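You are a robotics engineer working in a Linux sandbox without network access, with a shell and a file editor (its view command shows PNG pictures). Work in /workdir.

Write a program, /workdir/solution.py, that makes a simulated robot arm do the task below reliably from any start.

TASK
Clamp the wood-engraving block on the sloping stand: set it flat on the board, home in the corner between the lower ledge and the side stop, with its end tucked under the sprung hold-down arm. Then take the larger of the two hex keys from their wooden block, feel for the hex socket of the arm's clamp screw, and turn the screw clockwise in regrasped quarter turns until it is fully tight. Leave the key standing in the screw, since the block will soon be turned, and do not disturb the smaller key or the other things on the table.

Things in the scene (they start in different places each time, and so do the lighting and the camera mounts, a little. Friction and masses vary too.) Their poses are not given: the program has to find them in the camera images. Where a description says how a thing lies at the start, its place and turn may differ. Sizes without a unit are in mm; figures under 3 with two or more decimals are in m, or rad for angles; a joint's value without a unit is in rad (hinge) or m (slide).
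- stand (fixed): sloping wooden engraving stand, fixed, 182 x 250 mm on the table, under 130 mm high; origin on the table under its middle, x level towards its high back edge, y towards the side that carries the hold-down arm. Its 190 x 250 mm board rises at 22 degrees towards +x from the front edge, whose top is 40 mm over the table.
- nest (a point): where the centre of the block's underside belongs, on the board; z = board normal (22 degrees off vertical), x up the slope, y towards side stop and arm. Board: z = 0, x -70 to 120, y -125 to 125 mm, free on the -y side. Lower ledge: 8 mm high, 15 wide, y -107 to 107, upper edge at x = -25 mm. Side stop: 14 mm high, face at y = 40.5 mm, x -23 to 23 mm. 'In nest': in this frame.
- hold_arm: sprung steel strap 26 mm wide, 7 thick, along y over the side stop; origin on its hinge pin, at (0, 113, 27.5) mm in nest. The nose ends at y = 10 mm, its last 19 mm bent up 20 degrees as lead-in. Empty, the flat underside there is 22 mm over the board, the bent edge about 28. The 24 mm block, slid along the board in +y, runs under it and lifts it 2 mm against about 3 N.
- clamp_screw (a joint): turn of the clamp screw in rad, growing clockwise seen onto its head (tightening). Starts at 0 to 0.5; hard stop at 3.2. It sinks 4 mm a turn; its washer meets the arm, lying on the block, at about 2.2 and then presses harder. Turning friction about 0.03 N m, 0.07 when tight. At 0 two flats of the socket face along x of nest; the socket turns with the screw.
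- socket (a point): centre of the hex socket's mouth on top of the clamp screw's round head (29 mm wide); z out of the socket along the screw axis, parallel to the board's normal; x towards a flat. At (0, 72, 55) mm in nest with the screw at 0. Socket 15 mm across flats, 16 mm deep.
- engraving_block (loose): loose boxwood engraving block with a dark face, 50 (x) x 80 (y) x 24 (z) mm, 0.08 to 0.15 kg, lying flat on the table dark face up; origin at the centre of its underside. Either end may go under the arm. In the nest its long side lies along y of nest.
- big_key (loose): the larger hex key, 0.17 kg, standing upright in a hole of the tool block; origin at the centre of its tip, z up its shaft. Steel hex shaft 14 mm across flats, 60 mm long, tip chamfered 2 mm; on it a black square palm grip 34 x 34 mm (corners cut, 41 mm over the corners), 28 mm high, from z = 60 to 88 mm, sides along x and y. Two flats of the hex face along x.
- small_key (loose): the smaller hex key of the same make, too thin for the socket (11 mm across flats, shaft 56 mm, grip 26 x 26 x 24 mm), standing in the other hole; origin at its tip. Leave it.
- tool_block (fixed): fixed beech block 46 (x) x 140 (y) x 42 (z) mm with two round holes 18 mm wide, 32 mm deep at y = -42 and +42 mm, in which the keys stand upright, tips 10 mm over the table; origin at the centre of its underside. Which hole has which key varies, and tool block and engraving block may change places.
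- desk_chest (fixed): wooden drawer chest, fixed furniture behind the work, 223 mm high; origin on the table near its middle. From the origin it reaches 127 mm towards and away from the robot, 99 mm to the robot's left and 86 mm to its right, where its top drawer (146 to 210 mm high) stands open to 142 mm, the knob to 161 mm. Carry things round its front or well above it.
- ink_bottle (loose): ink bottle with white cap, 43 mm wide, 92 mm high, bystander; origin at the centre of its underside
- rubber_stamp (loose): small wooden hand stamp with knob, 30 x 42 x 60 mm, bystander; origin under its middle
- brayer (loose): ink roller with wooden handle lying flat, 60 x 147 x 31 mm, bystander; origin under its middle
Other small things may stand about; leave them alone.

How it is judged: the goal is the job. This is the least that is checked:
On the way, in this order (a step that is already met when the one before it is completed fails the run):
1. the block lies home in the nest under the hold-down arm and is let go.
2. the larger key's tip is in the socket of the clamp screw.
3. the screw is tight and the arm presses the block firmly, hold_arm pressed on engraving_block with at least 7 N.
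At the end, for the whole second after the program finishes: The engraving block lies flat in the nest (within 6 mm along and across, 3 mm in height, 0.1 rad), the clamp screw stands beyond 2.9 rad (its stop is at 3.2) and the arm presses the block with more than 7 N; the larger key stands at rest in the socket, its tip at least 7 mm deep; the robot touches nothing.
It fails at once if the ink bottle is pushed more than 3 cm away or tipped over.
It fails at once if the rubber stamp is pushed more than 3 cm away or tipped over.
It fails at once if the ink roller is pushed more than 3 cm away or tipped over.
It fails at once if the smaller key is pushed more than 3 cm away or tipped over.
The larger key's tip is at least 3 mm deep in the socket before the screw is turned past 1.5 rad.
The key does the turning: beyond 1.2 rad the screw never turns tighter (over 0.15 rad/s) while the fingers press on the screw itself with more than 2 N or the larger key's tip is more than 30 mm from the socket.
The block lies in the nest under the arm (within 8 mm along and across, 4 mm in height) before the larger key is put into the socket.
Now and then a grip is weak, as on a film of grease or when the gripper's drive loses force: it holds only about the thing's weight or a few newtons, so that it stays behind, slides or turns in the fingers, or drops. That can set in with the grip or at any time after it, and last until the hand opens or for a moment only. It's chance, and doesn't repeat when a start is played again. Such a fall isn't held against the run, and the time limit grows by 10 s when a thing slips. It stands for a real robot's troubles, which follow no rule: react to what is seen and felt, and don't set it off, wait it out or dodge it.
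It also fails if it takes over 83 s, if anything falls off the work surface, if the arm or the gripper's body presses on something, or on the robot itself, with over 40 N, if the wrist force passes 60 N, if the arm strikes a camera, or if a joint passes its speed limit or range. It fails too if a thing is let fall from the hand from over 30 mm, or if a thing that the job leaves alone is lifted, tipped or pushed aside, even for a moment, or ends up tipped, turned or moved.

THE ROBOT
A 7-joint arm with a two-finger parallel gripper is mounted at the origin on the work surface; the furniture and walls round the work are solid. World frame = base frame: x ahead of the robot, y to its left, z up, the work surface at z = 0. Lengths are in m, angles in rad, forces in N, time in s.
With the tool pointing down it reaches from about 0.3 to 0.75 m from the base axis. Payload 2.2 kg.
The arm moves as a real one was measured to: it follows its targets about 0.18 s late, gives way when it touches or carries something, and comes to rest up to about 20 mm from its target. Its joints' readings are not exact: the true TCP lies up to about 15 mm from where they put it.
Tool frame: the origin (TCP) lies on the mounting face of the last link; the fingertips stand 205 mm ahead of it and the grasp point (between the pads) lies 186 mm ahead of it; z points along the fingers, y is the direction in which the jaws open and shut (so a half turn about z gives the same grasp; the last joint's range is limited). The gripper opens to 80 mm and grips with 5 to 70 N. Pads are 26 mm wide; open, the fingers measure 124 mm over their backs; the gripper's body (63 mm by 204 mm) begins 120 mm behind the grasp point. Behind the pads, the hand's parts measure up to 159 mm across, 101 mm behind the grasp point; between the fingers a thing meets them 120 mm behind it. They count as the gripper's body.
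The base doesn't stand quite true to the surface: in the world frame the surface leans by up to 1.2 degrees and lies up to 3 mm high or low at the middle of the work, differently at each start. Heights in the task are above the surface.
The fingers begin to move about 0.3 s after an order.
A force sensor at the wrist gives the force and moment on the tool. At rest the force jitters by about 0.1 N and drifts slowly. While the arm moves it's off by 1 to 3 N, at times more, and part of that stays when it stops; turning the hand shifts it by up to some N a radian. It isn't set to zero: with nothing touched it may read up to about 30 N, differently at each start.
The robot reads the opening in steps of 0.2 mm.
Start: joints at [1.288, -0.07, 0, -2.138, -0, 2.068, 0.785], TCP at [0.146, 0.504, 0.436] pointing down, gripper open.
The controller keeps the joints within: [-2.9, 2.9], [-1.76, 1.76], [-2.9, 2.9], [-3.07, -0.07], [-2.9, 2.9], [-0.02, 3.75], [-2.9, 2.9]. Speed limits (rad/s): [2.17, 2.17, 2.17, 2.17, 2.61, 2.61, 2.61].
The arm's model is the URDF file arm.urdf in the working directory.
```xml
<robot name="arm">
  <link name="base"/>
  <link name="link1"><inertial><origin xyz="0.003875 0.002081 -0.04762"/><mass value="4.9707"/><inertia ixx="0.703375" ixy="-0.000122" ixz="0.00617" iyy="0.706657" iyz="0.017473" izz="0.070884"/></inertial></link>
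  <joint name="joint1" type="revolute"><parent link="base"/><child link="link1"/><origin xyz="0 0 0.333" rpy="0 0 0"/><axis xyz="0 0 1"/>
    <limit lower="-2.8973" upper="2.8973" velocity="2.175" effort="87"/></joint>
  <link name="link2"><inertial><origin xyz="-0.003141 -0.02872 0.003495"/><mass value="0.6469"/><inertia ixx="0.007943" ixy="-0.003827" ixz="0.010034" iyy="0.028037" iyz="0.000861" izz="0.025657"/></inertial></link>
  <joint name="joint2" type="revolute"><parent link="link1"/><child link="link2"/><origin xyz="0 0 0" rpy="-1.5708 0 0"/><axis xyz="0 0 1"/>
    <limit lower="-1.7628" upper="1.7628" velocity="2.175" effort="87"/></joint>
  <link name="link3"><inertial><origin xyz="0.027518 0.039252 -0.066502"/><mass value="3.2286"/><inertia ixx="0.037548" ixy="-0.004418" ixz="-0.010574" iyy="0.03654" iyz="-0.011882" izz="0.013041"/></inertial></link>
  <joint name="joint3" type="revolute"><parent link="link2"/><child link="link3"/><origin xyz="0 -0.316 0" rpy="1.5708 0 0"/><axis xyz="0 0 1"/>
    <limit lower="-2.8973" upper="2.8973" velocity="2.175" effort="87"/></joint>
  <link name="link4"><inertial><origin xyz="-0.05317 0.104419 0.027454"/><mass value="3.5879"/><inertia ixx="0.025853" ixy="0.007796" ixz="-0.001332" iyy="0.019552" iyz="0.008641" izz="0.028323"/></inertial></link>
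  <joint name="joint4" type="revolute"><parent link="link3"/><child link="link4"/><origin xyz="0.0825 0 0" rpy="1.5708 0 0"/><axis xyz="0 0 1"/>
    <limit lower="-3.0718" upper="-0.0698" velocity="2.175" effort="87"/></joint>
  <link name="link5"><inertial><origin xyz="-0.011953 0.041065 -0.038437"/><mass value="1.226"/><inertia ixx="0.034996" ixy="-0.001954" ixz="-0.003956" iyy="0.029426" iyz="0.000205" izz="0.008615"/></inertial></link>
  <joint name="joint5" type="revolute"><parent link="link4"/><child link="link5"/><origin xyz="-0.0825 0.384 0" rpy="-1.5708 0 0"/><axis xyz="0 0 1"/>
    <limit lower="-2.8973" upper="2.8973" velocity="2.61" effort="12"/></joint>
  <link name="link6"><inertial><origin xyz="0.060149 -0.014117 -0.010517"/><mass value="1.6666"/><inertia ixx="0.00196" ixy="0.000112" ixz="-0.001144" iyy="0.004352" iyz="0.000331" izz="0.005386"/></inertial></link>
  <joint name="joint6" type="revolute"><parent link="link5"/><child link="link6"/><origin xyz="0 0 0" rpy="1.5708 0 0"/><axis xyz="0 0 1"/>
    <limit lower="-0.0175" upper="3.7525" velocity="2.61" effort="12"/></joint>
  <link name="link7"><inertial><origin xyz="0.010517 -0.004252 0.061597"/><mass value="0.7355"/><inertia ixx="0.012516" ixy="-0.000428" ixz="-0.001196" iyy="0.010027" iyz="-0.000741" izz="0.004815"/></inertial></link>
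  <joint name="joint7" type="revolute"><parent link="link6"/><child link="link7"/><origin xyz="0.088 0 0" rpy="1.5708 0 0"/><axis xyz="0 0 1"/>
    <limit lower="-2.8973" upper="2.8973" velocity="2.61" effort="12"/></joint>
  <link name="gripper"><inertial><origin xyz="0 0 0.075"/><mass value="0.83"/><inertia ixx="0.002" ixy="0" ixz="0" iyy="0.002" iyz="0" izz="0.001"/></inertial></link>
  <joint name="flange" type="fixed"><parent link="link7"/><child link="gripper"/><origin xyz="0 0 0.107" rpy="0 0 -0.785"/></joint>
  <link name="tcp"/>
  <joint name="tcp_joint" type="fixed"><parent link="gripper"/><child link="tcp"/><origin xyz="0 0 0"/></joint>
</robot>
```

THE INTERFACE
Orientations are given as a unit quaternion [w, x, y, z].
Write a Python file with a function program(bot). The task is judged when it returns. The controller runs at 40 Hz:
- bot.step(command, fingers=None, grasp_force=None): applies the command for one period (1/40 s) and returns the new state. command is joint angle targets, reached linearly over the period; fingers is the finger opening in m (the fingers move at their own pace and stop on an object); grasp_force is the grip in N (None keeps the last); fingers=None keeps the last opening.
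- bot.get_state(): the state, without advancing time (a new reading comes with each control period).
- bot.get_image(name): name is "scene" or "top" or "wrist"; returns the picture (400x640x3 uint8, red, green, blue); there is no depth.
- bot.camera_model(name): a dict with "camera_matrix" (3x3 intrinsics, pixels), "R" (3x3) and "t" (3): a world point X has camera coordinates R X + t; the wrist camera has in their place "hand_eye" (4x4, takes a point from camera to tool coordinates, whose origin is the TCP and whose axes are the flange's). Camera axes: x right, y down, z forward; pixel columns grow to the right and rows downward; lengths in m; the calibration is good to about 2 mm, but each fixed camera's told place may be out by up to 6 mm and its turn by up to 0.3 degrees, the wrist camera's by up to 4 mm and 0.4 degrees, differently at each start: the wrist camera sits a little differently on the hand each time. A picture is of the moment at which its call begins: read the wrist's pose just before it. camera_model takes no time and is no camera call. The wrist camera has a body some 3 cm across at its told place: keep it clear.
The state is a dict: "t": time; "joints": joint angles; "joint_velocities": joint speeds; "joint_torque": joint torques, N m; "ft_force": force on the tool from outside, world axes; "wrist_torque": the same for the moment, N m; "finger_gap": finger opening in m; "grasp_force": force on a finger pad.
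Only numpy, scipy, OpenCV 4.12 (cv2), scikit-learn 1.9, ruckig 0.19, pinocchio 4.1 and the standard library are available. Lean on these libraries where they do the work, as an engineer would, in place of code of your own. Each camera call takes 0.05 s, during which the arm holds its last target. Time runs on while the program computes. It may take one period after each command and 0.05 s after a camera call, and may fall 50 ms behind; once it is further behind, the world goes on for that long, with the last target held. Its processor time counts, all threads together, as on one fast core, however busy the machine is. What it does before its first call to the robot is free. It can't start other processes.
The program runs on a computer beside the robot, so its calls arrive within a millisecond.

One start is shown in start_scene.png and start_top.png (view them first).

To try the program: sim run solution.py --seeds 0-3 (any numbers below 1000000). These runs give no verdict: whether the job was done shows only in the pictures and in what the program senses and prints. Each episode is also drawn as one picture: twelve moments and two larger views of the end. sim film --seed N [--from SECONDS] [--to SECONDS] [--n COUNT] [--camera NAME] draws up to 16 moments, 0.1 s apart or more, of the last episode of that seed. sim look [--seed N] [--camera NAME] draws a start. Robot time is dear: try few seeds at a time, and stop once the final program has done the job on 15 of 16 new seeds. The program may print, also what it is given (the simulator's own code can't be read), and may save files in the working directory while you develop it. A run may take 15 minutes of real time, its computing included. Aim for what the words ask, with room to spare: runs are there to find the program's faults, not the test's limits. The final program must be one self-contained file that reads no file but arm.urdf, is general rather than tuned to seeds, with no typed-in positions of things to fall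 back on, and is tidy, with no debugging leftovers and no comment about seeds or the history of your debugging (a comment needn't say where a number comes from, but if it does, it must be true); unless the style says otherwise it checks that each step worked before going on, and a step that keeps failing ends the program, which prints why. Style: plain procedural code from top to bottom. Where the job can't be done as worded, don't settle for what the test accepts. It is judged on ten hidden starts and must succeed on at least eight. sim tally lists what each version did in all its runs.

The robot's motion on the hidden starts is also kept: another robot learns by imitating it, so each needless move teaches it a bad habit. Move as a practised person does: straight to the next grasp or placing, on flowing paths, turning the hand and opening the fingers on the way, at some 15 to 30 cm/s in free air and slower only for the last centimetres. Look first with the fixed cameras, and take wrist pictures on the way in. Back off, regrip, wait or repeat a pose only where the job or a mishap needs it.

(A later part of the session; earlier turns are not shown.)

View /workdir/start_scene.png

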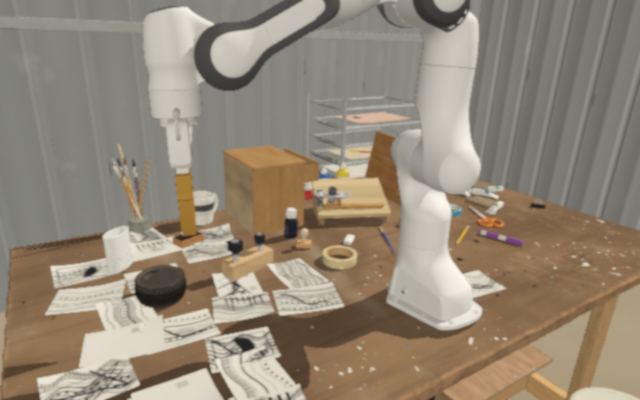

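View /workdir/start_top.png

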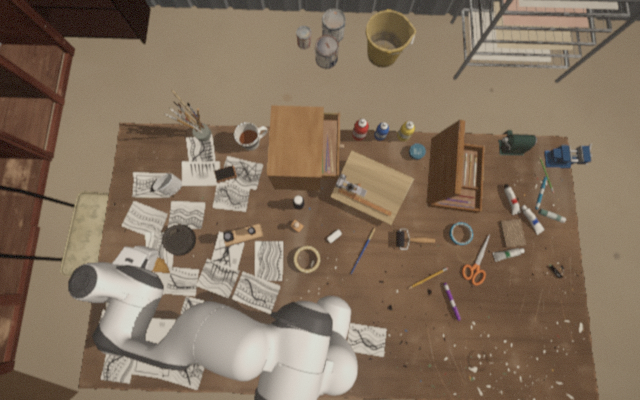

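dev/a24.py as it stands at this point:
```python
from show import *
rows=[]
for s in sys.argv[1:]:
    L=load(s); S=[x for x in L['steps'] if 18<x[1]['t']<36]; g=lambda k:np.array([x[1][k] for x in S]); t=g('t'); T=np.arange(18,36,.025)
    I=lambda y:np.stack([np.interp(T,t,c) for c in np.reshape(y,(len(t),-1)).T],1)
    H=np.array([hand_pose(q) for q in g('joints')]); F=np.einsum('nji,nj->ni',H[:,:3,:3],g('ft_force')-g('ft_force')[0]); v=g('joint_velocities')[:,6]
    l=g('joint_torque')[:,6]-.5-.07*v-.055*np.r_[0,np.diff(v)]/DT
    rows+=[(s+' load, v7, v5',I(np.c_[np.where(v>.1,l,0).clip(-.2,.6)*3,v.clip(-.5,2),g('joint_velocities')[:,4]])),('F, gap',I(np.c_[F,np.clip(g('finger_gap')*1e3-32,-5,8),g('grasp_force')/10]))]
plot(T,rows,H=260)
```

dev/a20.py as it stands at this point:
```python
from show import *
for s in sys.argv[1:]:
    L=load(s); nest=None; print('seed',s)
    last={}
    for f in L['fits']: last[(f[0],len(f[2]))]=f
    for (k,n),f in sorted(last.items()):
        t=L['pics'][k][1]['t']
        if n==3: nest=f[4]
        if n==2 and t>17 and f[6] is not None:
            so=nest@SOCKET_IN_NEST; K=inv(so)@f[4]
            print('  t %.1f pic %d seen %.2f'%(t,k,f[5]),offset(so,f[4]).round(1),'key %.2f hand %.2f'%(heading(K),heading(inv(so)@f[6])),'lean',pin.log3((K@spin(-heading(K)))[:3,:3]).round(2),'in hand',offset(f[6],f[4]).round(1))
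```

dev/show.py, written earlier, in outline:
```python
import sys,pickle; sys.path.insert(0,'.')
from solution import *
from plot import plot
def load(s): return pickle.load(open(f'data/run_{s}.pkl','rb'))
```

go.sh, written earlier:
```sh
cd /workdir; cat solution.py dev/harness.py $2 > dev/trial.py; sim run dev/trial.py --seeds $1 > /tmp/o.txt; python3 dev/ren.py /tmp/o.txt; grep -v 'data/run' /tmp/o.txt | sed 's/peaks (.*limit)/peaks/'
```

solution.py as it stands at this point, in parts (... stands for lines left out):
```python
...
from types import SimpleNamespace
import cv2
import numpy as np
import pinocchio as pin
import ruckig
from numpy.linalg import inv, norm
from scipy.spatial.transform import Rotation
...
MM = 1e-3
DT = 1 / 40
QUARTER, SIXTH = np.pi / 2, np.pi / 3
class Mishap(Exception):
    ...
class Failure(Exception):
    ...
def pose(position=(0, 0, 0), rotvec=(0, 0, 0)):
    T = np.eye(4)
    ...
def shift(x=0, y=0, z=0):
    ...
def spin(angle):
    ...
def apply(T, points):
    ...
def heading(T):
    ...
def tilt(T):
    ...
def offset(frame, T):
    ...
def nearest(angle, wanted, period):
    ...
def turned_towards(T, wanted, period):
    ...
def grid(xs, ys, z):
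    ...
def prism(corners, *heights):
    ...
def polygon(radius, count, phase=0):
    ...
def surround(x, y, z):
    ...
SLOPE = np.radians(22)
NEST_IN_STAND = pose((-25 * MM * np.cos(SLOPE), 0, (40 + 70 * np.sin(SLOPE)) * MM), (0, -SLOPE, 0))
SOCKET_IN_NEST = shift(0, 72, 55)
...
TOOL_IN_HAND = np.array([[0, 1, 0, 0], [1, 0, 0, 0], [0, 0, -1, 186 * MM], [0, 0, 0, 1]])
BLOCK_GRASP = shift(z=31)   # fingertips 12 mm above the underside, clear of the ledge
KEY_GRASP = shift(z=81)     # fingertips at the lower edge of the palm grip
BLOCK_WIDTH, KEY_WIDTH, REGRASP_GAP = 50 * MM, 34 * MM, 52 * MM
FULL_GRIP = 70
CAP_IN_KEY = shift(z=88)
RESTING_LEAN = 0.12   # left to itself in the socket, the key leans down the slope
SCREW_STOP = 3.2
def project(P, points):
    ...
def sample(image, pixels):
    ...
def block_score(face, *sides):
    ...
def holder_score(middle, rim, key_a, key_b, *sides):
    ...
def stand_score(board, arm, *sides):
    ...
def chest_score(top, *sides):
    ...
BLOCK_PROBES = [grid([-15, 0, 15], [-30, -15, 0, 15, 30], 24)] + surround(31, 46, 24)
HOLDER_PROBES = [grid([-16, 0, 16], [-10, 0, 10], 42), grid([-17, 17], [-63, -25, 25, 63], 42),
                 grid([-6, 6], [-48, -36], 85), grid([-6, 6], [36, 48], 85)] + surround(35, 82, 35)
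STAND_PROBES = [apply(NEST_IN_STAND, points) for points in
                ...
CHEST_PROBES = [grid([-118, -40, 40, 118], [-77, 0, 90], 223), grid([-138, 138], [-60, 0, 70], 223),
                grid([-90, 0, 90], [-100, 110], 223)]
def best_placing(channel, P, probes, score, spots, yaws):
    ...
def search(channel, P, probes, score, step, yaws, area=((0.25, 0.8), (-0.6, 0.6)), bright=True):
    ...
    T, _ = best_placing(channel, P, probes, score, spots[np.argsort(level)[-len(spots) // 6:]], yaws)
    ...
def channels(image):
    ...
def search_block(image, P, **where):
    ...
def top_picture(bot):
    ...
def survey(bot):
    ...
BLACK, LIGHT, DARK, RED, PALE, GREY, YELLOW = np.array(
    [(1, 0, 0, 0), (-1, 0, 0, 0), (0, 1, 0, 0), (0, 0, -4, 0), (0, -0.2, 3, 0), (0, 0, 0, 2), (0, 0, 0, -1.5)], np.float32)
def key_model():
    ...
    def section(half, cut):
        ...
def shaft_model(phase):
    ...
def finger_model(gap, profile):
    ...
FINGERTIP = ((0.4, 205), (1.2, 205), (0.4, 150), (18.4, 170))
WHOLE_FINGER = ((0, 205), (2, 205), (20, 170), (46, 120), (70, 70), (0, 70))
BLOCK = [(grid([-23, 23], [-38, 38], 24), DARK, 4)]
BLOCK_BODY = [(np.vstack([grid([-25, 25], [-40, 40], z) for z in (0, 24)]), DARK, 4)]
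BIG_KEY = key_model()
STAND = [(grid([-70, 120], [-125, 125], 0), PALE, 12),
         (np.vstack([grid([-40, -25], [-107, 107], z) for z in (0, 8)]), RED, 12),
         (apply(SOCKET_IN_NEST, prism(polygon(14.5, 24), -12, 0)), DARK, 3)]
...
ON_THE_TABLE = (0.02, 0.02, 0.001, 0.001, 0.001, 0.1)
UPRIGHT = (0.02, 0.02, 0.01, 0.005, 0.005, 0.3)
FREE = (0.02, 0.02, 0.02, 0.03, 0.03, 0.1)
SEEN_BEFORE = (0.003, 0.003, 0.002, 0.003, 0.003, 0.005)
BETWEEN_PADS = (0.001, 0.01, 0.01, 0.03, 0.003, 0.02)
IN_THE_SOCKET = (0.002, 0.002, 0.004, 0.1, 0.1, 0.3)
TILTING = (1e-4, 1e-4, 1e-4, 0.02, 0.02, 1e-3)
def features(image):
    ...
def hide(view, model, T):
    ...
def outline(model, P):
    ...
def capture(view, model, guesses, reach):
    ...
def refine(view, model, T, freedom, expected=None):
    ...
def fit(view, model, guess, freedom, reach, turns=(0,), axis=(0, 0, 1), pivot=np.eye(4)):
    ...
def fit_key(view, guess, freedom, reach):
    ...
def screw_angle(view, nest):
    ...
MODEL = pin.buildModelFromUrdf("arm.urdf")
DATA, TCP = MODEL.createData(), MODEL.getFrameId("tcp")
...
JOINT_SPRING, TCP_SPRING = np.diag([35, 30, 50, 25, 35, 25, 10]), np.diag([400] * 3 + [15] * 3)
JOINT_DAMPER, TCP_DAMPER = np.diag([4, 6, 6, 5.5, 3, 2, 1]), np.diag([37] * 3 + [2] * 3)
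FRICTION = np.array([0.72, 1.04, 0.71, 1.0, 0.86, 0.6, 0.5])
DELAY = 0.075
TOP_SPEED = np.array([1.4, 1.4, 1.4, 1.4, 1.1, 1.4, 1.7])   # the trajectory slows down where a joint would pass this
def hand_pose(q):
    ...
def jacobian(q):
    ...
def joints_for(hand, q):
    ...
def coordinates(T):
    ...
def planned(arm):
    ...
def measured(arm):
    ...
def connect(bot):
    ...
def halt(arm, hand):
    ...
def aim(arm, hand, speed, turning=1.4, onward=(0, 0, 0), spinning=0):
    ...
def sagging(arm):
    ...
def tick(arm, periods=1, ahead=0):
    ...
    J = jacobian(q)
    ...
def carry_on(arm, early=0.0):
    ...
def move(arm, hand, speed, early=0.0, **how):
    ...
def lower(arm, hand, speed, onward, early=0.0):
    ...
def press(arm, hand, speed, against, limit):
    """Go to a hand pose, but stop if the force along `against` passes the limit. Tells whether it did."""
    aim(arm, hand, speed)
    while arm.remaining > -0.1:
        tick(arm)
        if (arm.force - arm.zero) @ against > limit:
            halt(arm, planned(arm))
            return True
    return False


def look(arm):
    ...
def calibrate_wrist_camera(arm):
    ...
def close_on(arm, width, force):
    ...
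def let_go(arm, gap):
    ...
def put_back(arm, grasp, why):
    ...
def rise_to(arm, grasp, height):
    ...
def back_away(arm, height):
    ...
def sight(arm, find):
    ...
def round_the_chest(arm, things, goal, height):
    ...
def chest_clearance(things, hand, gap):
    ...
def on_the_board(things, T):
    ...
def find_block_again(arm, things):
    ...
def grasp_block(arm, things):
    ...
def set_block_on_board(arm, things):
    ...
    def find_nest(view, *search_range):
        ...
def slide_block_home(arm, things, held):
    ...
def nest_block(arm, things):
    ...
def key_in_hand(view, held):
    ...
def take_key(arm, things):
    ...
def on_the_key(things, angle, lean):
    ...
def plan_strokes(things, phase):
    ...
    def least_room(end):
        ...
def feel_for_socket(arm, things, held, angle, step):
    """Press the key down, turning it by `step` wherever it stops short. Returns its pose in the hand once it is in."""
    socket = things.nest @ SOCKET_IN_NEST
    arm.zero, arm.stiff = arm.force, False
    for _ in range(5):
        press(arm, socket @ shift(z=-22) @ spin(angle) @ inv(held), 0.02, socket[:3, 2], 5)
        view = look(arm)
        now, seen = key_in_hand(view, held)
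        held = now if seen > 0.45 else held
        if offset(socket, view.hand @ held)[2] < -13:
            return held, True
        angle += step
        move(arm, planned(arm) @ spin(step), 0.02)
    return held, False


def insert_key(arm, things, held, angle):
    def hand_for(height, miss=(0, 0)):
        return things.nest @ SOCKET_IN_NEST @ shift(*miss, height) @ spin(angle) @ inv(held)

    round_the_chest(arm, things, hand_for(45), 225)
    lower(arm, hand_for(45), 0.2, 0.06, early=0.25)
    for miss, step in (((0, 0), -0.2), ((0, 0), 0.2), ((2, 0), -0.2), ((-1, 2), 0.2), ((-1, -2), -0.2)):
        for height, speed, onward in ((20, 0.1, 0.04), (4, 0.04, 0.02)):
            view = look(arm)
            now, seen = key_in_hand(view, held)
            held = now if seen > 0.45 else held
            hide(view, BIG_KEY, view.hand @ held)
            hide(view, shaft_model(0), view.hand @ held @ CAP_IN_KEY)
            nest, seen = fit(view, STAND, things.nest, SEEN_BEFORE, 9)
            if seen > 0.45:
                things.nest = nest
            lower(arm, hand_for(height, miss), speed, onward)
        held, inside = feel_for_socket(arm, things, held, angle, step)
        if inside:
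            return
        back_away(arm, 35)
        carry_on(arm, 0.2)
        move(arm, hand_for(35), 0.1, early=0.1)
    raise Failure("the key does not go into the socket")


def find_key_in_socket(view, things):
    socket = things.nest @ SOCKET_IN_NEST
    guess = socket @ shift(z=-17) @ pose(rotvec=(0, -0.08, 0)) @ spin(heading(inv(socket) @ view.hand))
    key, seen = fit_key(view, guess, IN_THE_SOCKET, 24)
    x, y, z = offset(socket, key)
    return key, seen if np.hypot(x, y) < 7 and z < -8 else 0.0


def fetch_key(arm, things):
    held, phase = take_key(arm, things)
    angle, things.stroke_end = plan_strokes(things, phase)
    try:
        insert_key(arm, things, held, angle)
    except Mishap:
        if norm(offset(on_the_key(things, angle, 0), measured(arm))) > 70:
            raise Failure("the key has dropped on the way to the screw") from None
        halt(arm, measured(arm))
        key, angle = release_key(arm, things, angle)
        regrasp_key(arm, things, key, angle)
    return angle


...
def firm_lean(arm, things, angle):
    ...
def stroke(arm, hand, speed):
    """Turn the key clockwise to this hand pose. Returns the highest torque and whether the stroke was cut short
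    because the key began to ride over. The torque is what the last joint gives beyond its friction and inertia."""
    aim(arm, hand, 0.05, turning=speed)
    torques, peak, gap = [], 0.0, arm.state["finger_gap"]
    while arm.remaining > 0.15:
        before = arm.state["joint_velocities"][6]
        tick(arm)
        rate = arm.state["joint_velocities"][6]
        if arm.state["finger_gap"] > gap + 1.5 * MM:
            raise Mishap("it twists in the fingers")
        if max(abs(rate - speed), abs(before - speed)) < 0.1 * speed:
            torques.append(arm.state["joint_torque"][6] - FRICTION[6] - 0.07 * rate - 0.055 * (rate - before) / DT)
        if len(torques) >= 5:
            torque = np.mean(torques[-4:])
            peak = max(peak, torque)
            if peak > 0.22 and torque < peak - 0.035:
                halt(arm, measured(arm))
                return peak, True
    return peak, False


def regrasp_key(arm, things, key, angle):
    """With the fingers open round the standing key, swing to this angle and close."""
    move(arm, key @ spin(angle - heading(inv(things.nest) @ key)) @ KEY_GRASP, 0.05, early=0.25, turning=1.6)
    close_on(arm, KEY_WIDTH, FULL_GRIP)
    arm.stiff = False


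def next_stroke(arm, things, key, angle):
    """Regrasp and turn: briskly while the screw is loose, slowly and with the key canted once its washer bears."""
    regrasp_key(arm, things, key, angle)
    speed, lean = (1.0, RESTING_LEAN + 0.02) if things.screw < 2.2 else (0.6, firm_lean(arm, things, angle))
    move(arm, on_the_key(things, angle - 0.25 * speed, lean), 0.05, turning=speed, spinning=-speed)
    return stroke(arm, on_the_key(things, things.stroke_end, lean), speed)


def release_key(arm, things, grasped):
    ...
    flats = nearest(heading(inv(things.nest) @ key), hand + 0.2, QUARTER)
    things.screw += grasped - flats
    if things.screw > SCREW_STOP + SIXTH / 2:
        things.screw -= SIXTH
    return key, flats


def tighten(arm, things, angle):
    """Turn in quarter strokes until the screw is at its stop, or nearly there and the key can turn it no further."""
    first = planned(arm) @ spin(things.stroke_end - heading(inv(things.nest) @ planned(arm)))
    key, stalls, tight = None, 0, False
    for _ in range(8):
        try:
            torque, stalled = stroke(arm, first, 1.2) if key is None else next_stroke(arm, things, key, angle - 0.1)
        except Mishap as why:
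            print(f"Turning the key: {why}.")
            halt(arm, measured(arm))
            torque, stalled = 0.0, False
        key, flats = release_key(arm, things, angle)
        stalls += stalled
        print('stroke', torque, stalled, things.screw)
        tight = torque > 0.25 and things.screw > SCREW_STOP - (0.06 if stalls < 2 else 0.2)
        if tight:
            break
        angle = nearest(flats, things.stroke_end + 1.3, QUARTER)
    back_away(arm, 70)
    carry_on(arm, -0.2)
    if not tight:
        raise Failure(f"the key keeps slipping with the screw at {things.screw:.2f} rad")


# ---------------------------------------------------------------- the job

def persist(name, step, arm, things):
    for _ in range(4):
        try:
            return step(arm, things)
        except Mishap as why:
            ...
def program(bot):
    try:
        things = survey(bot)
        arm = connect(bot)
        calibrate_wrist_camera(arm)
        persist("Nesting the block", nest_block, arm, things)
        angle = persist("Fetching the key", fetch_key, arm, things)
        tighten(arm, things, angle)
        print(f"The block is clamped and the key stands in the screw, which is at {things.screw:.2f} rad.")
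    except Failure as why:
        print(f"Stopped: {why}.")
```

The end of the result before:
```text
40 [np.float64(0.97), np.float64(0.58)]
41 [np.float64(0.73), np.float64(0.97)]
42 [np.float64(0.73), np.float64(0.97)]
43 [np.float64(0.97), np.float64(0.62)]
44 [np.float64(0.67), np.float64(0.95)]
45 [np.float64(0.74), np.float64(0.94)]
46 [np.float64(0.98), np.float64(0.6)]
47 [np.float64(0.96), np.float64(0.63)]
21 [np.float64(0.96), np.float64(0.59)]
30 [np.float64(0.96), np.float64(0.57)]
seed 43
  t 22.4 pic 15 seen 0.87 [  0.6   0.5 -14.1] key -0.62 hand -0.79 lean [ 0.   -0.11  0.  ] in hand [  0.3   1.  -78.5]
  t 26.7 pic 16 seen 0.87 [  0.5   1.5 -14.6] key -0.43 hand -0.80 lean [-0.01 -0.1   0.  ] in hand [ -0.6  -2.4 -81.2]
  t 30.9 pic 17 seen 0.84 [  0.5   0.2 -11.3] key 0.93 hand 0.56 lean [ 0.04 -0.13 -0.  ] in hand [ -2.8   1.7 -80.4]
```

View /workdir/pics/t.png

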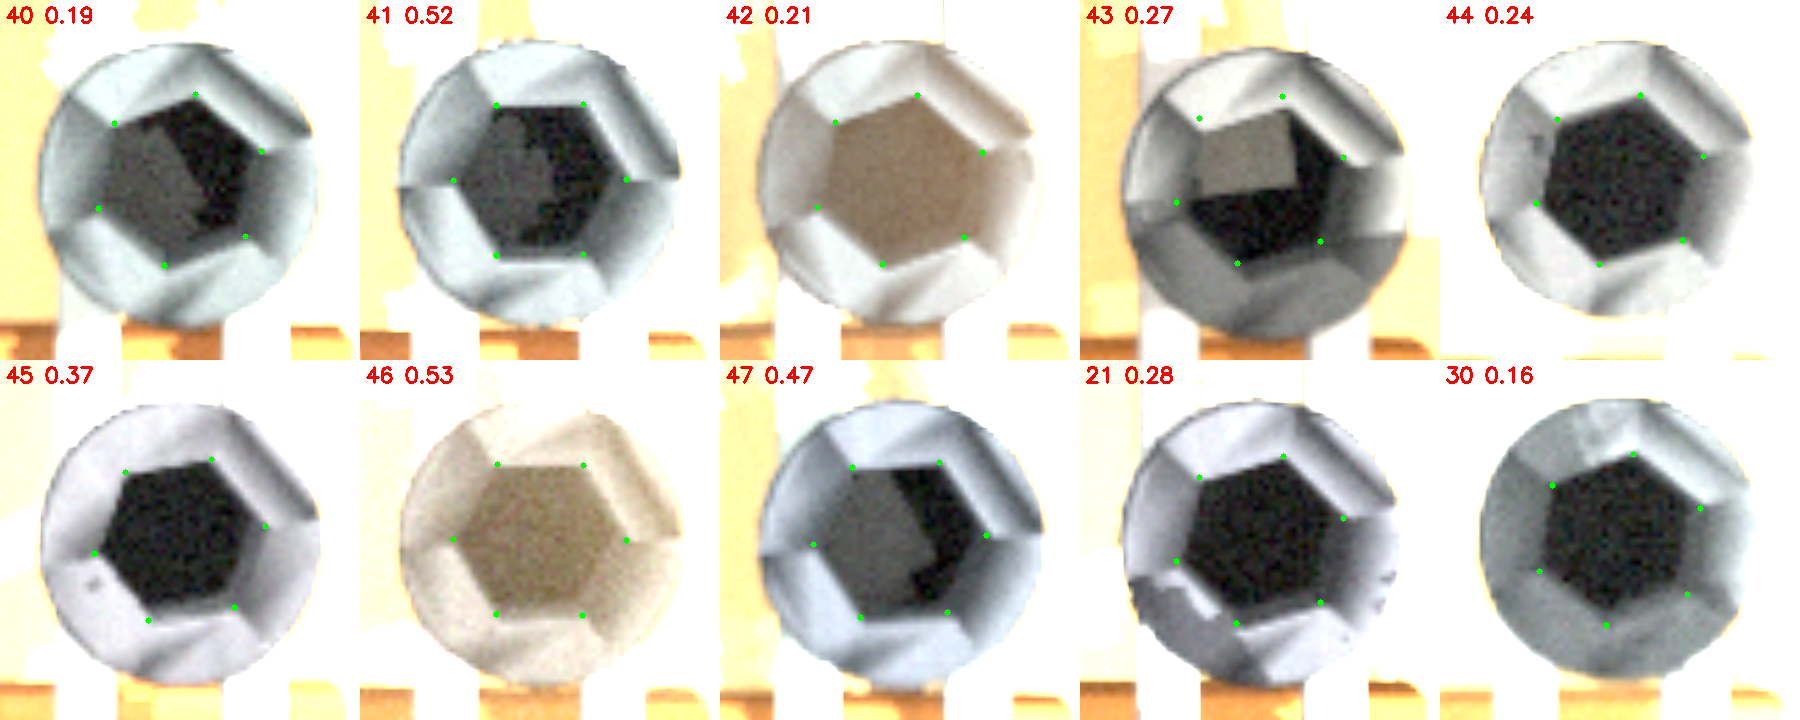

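```bash
cd /workdir && python3 dev/a24.py 45 46 41; python3 dev/a20.py 40 41 42 44 45 46 47 | grep -v 'in hand.* -8[01]\.[0-9]\]xx' | cut -c1-120
```

View /workdir/pics/p.png

```text
seed 40
  t 21.6 pic 14 seen 0.87 [ -0.8   1.  -15.7] key -0.43 hand -0.53 lean [-0.02 -0.08  0.  ] in hand [  0.6   0.8 -78.2]
  t 25.9 pic 15 seen 0.88 [ -2.1   2.5 -16.2] key -0.15 hand -0.53 lean [-0.01 -0.13  0.  ] in hand [  0.    0.1 -81.3]
  t 30.1 pic 16 seen 0.88 [ -1.7   2.6 -14.9] key 0.98 hand 0.53 lean [ 0.03 -0.15 -0.01] in hand [  0.1   0.1 -82. ]
seed 41
  t 21.6 pic 13 seen 0.84 [ -0.3   0.6 -15.3] key -0.38 hand -0.53 lean [-0.01 -0.1   0.  ] in hand [  1.    0.7 -78.6]
  t 25.8 pic 14 seen 0.83 [  0.2   1.9 -15.4] key 0.07 hand -0.45 lean [-0.   -0.11 -0.  ] in hand [  0.2  -2.  -81.3]
  t 28.7 pic 15 seen 0.86 [ -0.1   1.9 -15.4] key -0.03 hand -0.49 lean [-0.   -0.11  0.  ] in hand [ -3.1  -2.9 -82.7]
seed 42
  t 21.6 pic 13 seen 0.87 [  0.6   0.2 -16.1] key -1.06 hand -1.26 lean [-0.01 -0.12  0.  ] in hand [ -0.4   0.1 -78.7]
  t 25.9 pic 14 seen 0.82 [  0.8   1.8 -17. ] key -0.85 hand -1.26 lean [-0.03 -0.12  0.  ] in hand [  0.3  -0.5 -81.5]
  t 29.9 pic 15 seen 0.66 [ -0.2   2.  -16.9] key 0.42 hand 0.01 lean [ 0.02 -0.11 -0.  ] in hand [ -4.2  -1.5 -82.7]
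seed 44
  t 17.9 pic 10 seen 0.88 [-199.   463.1  -45.9] key -0.75 hand -0.74 lean [0.01 0.39 0.04] in hand [  -2.4    0.2 -129.
  t 19.6 pic 11 seen 0.95 [-182.7  462.    -5.2] key -0.74 hand -0.75 lean [0.01 0.39 0.04] in hand [ -0.2  -0.7 -79.8]
  t 26.0 pic 15 seen 0.91 [ -0.4   1.9 -18. ] key -1.12 hand -1.30 lean [-0.06 -0.12  0.  ] in hand [  1.3   0.2 -79.3]
  t 30.4 pic 16 seen 0.89 [  0.2   2.3 -18.6] key -0.83 hand -1.31 lean [-0.07 -0.13  0.  ] in hand [  1.9  -0.7 -81.7]
  t 34.6 pic 17 seen 0.88 [  0.5   1.4 -17.3] key 0.45 hand 0.10 lean [ 0.   -0.13 -0.  ] in hand [ -1.4  -0.9 -80.9]
seed 45
  t 21.4 pic 13 seen 0.84 [ -0.1   0.3 -16.5] key -0.23 hand -0.38 lean [-0.02 -0.09 -0.  ] in hand [ -0.    0.  -78.5]
  t 25.7 pic 14 seen 0.84 [  0.9   1.8 -16.3] key 0.12 hand -0.38 lean [-0.02 -0.12 -0.  ] in hand [  0.4  -1.3 -81.1]
  t 29.3 pic 15 seen 0.90 [  0.4   3.2 -17.2] key 1.66 hand 1.15 lean [ 0.02 -0.1  -0.  ] in hand [ -0.    2.9 -82.7]
  t 32.0 pic 16 seen 0.90 [  0.4   3.3 -17.2] key 1.63 hand 1.17 lean [ 0.01 -0.1  -0.  ] in hand [ -0.5   2.2 -81.8]
seed 46
  t 21.7 pic 13 seen 0.87 [  0.8   1.  -18. ] key -0.85 hand -1.06 lean [ 0.01 -0.12  0.  ] in hand [ -0.1   1.1 -79.6]
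  t 25.9 pic 14 seen 0.86 [  1.1   3.1 -17.9] key -0.38 hand -0.92 lean [-0.   -0.13  0.  ] in hand [  0.3  -1.3 -81.3]
  t 28.8 pic 15 seen 0.81 [  0.7   3.7 -17.2] key -0.48 hand -0.93 lean [-0.03 -0.12  0.  ] in hand [ -0.9  -4.  -82. ]
seed 47
  t 21.4 pic 14 seen 0.88 [ -0.1   0.2 -17.6] key -0.42 hand -0.53 lean [-0.02 -0.09  0.  ] in hand [  0.9   1.6 -78. ]
  t 25.6 pic 15 seen 0.81 [ -1.2   2.2 -17.4] key -0.14 hand -0.53 lean [-0.01 -0.14  0.  ] in hand [  0.5   0.6 -80.8]
  t 29.6 pic 16 seen 0.87 [ -1.5   2.6 -18.8] key 1.08 hand 0.62 lean [ 0.04 -0.12 -0.  ] in hand [ -0.7   1.  -83.5]
  t 32.5 pic 17 seen 0.88 [ -1.6   2.5 -18.1] key 1.02 hand 0.59 lean [ 0.03 -0.12 -0.  ] in hand [ -0.6   1.  -81.8]
```

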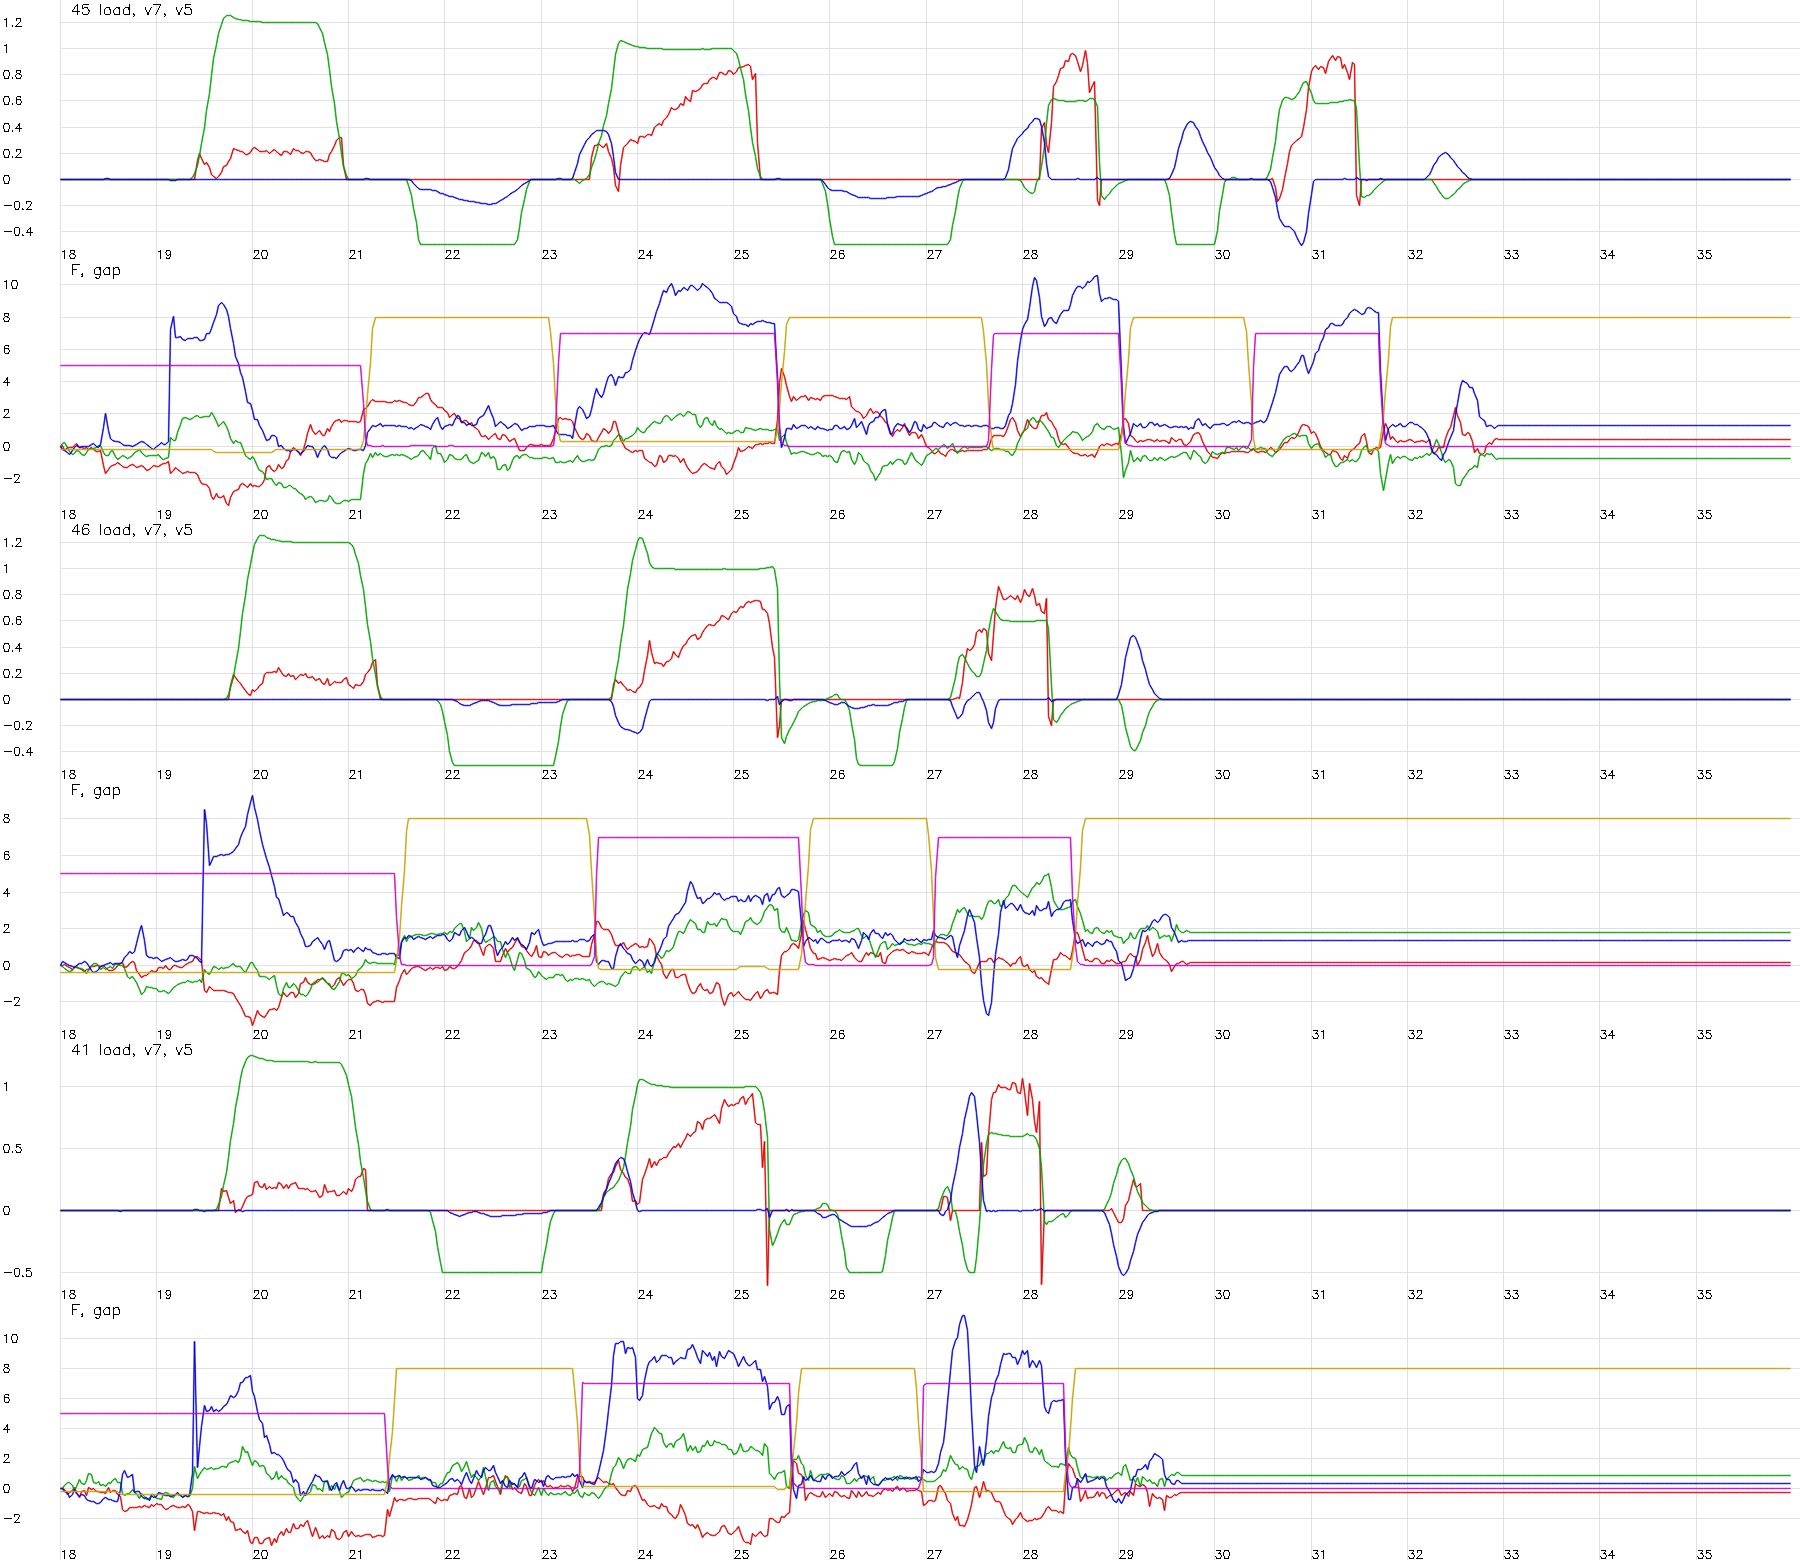

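```bash
cd /workdir && python3 - <<'E'
s=open('solution.py').read()
def rep(a,b):
    global s
    assert s.count(a)==1,(s.count(a),a)
    s=s.replace(a,b)
rep("peak > 0.22 and","peak > 0.19 and")
rep("torque > 0.25 and","torque > 0.19 and")
rep("[2] < -13:","[2] < -11.5:")
rep('''    speed, lean = (1.0, RESTING_LEAN + 0.02) if things.screw < 2.2 else (0.6, firm_lean(arm, things, angle))
    move(arm, on_the_key(things, angle - 0.25 * speed, lean), 0.05, turning=speed, spinning=-speed)
    return stroke(arm, on_the_key(things, things.stroke_end, lean), speed)''','''    if things.screw < 2.2:
        speed, lean, push = 1.0, RESTING_LEAN + 0.02, shift()
    else:
        speed, lean, push = 0.6, firm_lean(arm, things, angle), shift(z=-5)
    move(arm, on_the_key(things, angle - 0.25 * speed, lean) @ push, 0.05, turning=speed, spinning=-speed)
    return stroke(arm, on_the_key(things, things.stroke_end, lean) @ push, speed)''')
rep("slowly and with the key canted once its washer bears","slowly, canted and pressed in once its washer bears")
open('solution.py','w').write(s)
E
cat > dev/x7.py <<'E'
_sv=survey; _T={}
def survey(b): _T['t']=_sv(b); return _T['t']
def FAULT(mem,L,fingers,force):
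    if not L['steps']: return fingers,force
    st=L['steps'][-1][1]; H=hand_pose(st['joints']); gap=st['finger_gap']; t=st['t']
    kind='block' if gap>.042 else 'key'; held=fingers==0 and st['grasp_force']>20; x,y,z=offset(_T['t'].nest,H)
    if fingers!=0: mem['weak']=False; mem['z0']=H[2,3]
    if held and H[2,3]>mem['z0']+.002 and 'w'+kind not in mem: mem['w'+kind]=mem['weak']=True; print('WEAK',kind)
    if held and kind=='block' and abs(x)<10 and -34<y<0 and z<36 and 'slide' not in mem: mem['slide']=1; mem['until']=t+.35; mem['gap']=gap+.006; print('SLIDE')
    if held and kind=='key' and abs(x)<10 and abs(y-72)<10 and z<55+81+8 and 'drop' not in mem: mem['drop']=1; mem['until']=t+.2; mem['gap']=gap+.006; print('DROP')
    if t<mem.get('until',0): return mem['gap'],force
    return fingers,(5 if mem.get('weak') else force)
E
bash dev/go.sh 48-49 dev/x7.py
```

```text
seed 48: ran (50.98 s, 0.17 s of it while the program computed)
  peaks: {'wrist_N': 18.51, 'joint_speed': 0.7}
  printed:
    3.8 WEAK block
    5.8 Nesting the block: the grip has gone weak.
    13.6 SLIDE
    15.8 Nesting the block: the block is not home.
    25.5 WEAK key
    27.1 Fetching the key: the grip has gone weak.
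    33.4 DROP
    36.4 stroke 0.07 False 1.57
    40.7 stroke 0.19 False 3.14
    46.1 stroke 0.32 True 3.13
    48.8 stroke 0.32 True 3.15
    49.7 The block is clamped and the key stands in the screw, which is at 3.15 rad.
seed 49: ran (48.95 s, 0.17 s of it while the program computed)
  peaks: {'wrist_N': 13.69, 'joint_speed': 0.71}
  printed:
    4.1 WEAK block
    6.0 Nesting the block: the grip has gone weak.
    14.0 SLIDE
    16.2 Nesting the block: the block is not home.
    25.5 WEAK key
    27.2 Fetching the key: the grip has gone weak.
    33.2 DROP
    37.5 stroke 0.05 False 1.27
    42.0 stroke 0.15 False 2.73
    46.5 stroke 0.38 True 3.25
    47.6 The block is clamped and the key stands in the screw, which is at 3.25 rad.
seed 48 drawn, picture: /workdir/pics/film_76_48.png
seed 49 drawn, picture: /workdir/pics/film_76_49.png
2 run
```

```bash
cd /workdir && python3 dev/a20.py 48 49 | cut -c1-130;  python3 dev/show.py 48 0 52
```

View /workdir/pics/p.png

```text
seed 48
  t 22.8 pic 14 seen 0.88 [-82.8 498.4 -78.6] key -0.60 hand 0.21 lean [0.03 0.4  0.04] in hand [  28.8   30.6 -198.7]
  t 24.0 pic 15 seen 0.88 [-84.9 498.  -76.4] key -0.61 hand -0.60 lean [0.03 0.4  0.04] in hand [  -2.2   -1.5 -129.7]
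  t 27.9 pic 16 seen 0.90 [-81.5 498.2 -76.8] key -0.62 hand -0.60 lean [0.03 0.4  0.04] in hand [   2.5    2.7 -185.7]
  t 28.6 pic 17 seen 0.87 [-84.4 499.2 -76.4] key -0.62 hand -0.63 lean [0.03 0.4  0.04] in hand [  -0.8   -0.8 -133. ]
  t 30.2 pic 18 seen 0.91 [-67.1 498.3 -34.9] key -0.62 hand -0.62 lean [0.04 0.39 0.03] in hand [ -0.    0.2 -78.6]
  t 34.1 pic 21 seen 0.75 [  2.1  -1.8 -14.9] key 0.37 hand 0.36 lean [-0.09 -0.04 -0.  ] in hand [  0.6  -4.6 -91.1]
  t 36.3 pic 22 seen 0.92 [  0.6  -0.1 -16.1] key -1.04 hand -1.22 lean [-0.01 -0.11  0.  ] in hand [  1.1  -0.4 -92. ]
  t 40.6 pic 23 seen 0.87 [ -0.4   2.5 -16.9] key -1.04 hand -1.22 lean [-0.   -0.04  0.  ] in hand [ -3.   -2.  -82.5]
  t 46.0 pic 24 seen 0.88 [  0.1   3.7 -16.3] key -0.51 hand -0.98 lean [-0.01 -0.11  0.  ] in hand [ -0.8  -4.7 -81.4]
  t 48.7 pic 25 seen 0.88 [  0.1   3.5 -16.3] key -0.53 hand -0.99 lean [-0.02 -0.11  0.  ] in hand [ -0.8  -4.4 -80.7]
seed 49
  t 22.8 pic 14 seen 0.38 [-296.   356.7   14.2] key 0.76 hand 0.23 lean [ 0.    0.39 -0.04] in hand [ -31.3   22.1 -182.2]
  t 23.1 pic 15 seen 0.84 [-293.6  356.6   15.2] key 0.77 hand 0.27 lean [ 0.    0.39 -0.04] in hand [   5.5   -4.8 -181.4]
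  t 24.0 pic 16 seen 0.82 [-295.   357.4   16.8] key 0.77 hand 0.77 lean [ 0.    0.39 -0.04] in hand [  -0.4    3.  -131.1]
  t 27.9 pic 17 seen 0.83 [-292.   357.4   15.7] key 0.76 hand 0.77 lean [ 0.    0.39 -0.04] in hand [   2.9   -1.3 -186.2]
  t 28.6 pic 18 seen 0.83 [-295.5  358.    17.2] key 0.76 hand 0.76 lean [ 0.    0.39 -0.04] in hand [  -2.3    2.3 -130.8]
  t 30.2 pic 19 seen 0.93 [-279.9  358.6   58.5] key 0.77 hand 0.76 lean [ 0.01  0.4  -0.04] in hand [ -0.1   1.8 -79.9]
  t 33.9 pic 22 seen 0.32 [ -1.3 -15.    2.8] key -0.08 hand -0.09 lean [-0.28  0.02 -0.  ] in hand [ -0.3 -16.4 -74.3]
  t 35.5 pic 23 seen 0.75 [  0.3   0.7 -14.5] key -0.28 hand -0.29 lean [ 0.02 -0.01  0.  ] in hand [  0.5  -1.5 -75.9]
  t 37.4 pic 24 seen 0.85 [  0.2   0.6 -14.6] key -1.27 hand -1.49 lean [ 0.03 -0.11  0.  ] in hand [  1.2  -0.2 -76. ]
  t 41.9 pic 25 seen 0.71 [  0.    1.6 -14.8] key -1.16 hand -1.48 lean [-0.02 -0.13  0.  ] in hand [  0.3   0.7 -81. ]
  t 46.4 pic 26 seen 0.59 [ -2.    0.5 -17. ] key -0.11 hand -0.50 lean [-0.01 -0.12  0.  ] in hand [ -1.7  -5.  -84.3]
```

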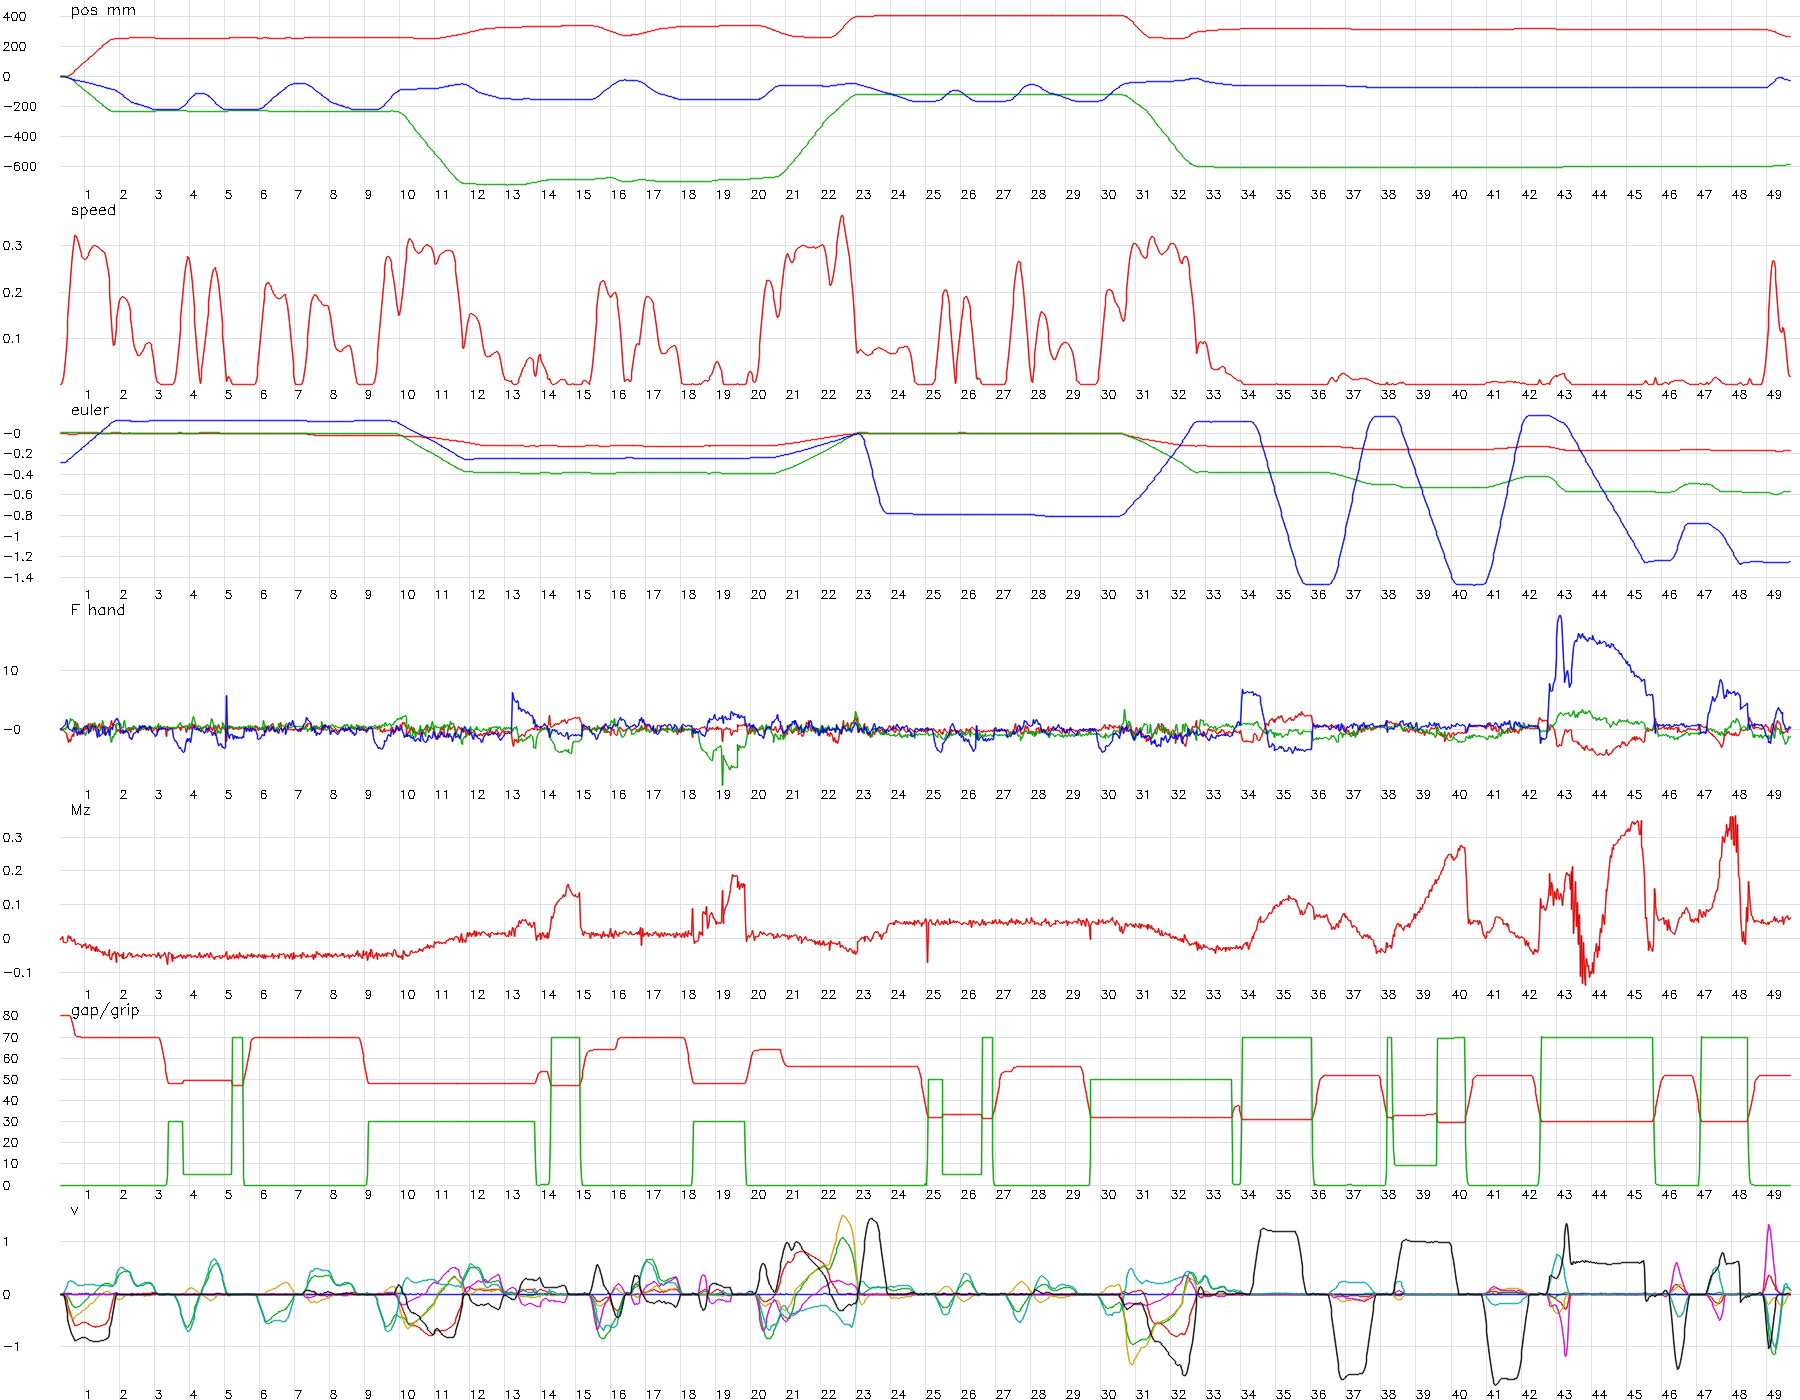

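```bash
cd /workdir && python3 - <<'E'
s=open('solution.py').read()
def rep(a,b):
    global s
    assert s.count(a)==1,(s.count(a),a)
    s=s.replace(a,b)
rep('''    """Turn the key clockwise to this hand pose. Returns the highest torque and whether the stroke was cut short
    because the key began to ride over. The torque is what the last joint gives beyond its friction and inertia."""''','''    """Turn the key clockwise to this hand pose, but stop if the torque passes its peak: the screw has then stalled
    and the key begins to ride over. Tells whether it did. The torque is the last joint's, less friction and inertia."""''')
rep('''                return peak, True
    return peak, False''','''                return True
    return False''')
a=s.index("def tighten("); b=s.index("# ---------------------------------------------------------------- the job")
s=s[:a]+'''def tighten(arm, things, angle):
    """Turn in quarter strokes until the screw stalls at its stop, or stalls again just short of it."""
    key, stalls, tight = None, 0, False
    for _ in range(8):
        try:
            stalled = first_stroke(arm, things) if key is None else next_stroke(arm, things, key, angle - 0.1)
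        except Mishap as why:
            print(f"Turning the key: {why}.")
            halt(arm, measured(arm))
            stalled = False
        key, flats = release_key(arm, things, angle)
        settled = tilt(inv(things.nest) @ key) > 0.6 * RESTING_LEAN   # a key jammed between two flats stays upright
        stalls += stalled
        tight = stalled and settled and things.screw > SCREW_STOP - (0.06 if stalls == 1 else 0.2)
        if tight:
            break
        angle = nearest(flats, things.stroke_end + 1.3, QUARTER)
    back_away(arm, 70)
    carry_on(arm, -0.2)
    if not tight:
        raise Failure(f"the key keeps slipping with the screw at about {things.screw:.2f} rad")


'''+s[b:]
rep('''def regrasp_key(''','''def first_stroke(arm, things):
    hand = planned(arm)
    return stroke(arm, hand @ spin(things.stroke_end - heading(inv(things.nest) @ hand)), 1.2)


def regrasp_key(''')
rep('''print(f"The block is clamped and the key stands in the screw, which is at {things.screw:.2f} rad.")''','''print(f"Done: the block is clamped, and the key standing in the screw shows {things.screw:.2f} rad.")''')
rep('''def fetch_key(arm, things):
''','''def fetch_key(arm, things):
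    """Bring the key into the socket. Returns the angle at which the hand holds it there."""
''')
rep('''def insert_key(arm, things, held, angle):
''','''def insert_key(arm, things, held, angle):
    """Line the key up with the socket on the way down and feel it in; failing that, try places round about."""
''')
open('solution.py','w').write(s)
E
awk 'length>120{print FILENAME": "FNR": "length}' solution.py; python3 -m pyflakes solution.py; python3 - <<'E'
import sys,re; sys.path.insert(0,'dev')
from show import *
src=open('solution.py').read()
for n in set(re.findall(r'\b[A-Za-z_]\w+\b',re.sub(r'""".*?"""|#[^\n]*|"[^"\n]*"','',src,flags=re.S))):
    if len(re.findall(r'\b'+n+r'\b',src))==1 and n in globals(): print('once',n)
for s in (47,48,49):
    L=load(s); S=L['steps']; H=np.array([hand_pose(x[1]['joints'])[:3,3] for x in S]); g=np.array([x[1]['grasp_force'] for x in S])
    for i in np.where((g[1:]>20)&(g[:-1]<=20))[0]:
        d=norm(H[i:,:2]-H[i,:2],axis=1); j=[i+np.argmax(d>x) for x in (.01,.03,.05,.1)]
        if H[i,1]>.1 and (g[i+1:j[-1]]>20).all(): print(s,'z0 %.0f'%(H[i,2]*1e3),((H[j,2]-H[i,2])*1e3).round())
E
```

```text
solution.py: 174: 125
solution.py: 205: 123
solution.py: 288: 121
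solution.py: 299: 125
solution.py: 452: 124
solution.py: 711: 121
once program
47 z0 27 [124. 128. 130. 134.]
47 z0 85 [114. 117. 118. 121.]
48 z0 25 [133. 137. 136. 138.]
48 z0 84 [117. 121. 122. 125.]
49 z0 41 [124. 128. 128. 128.]
49 z0 99 [119. 121. 120. 120.]
```

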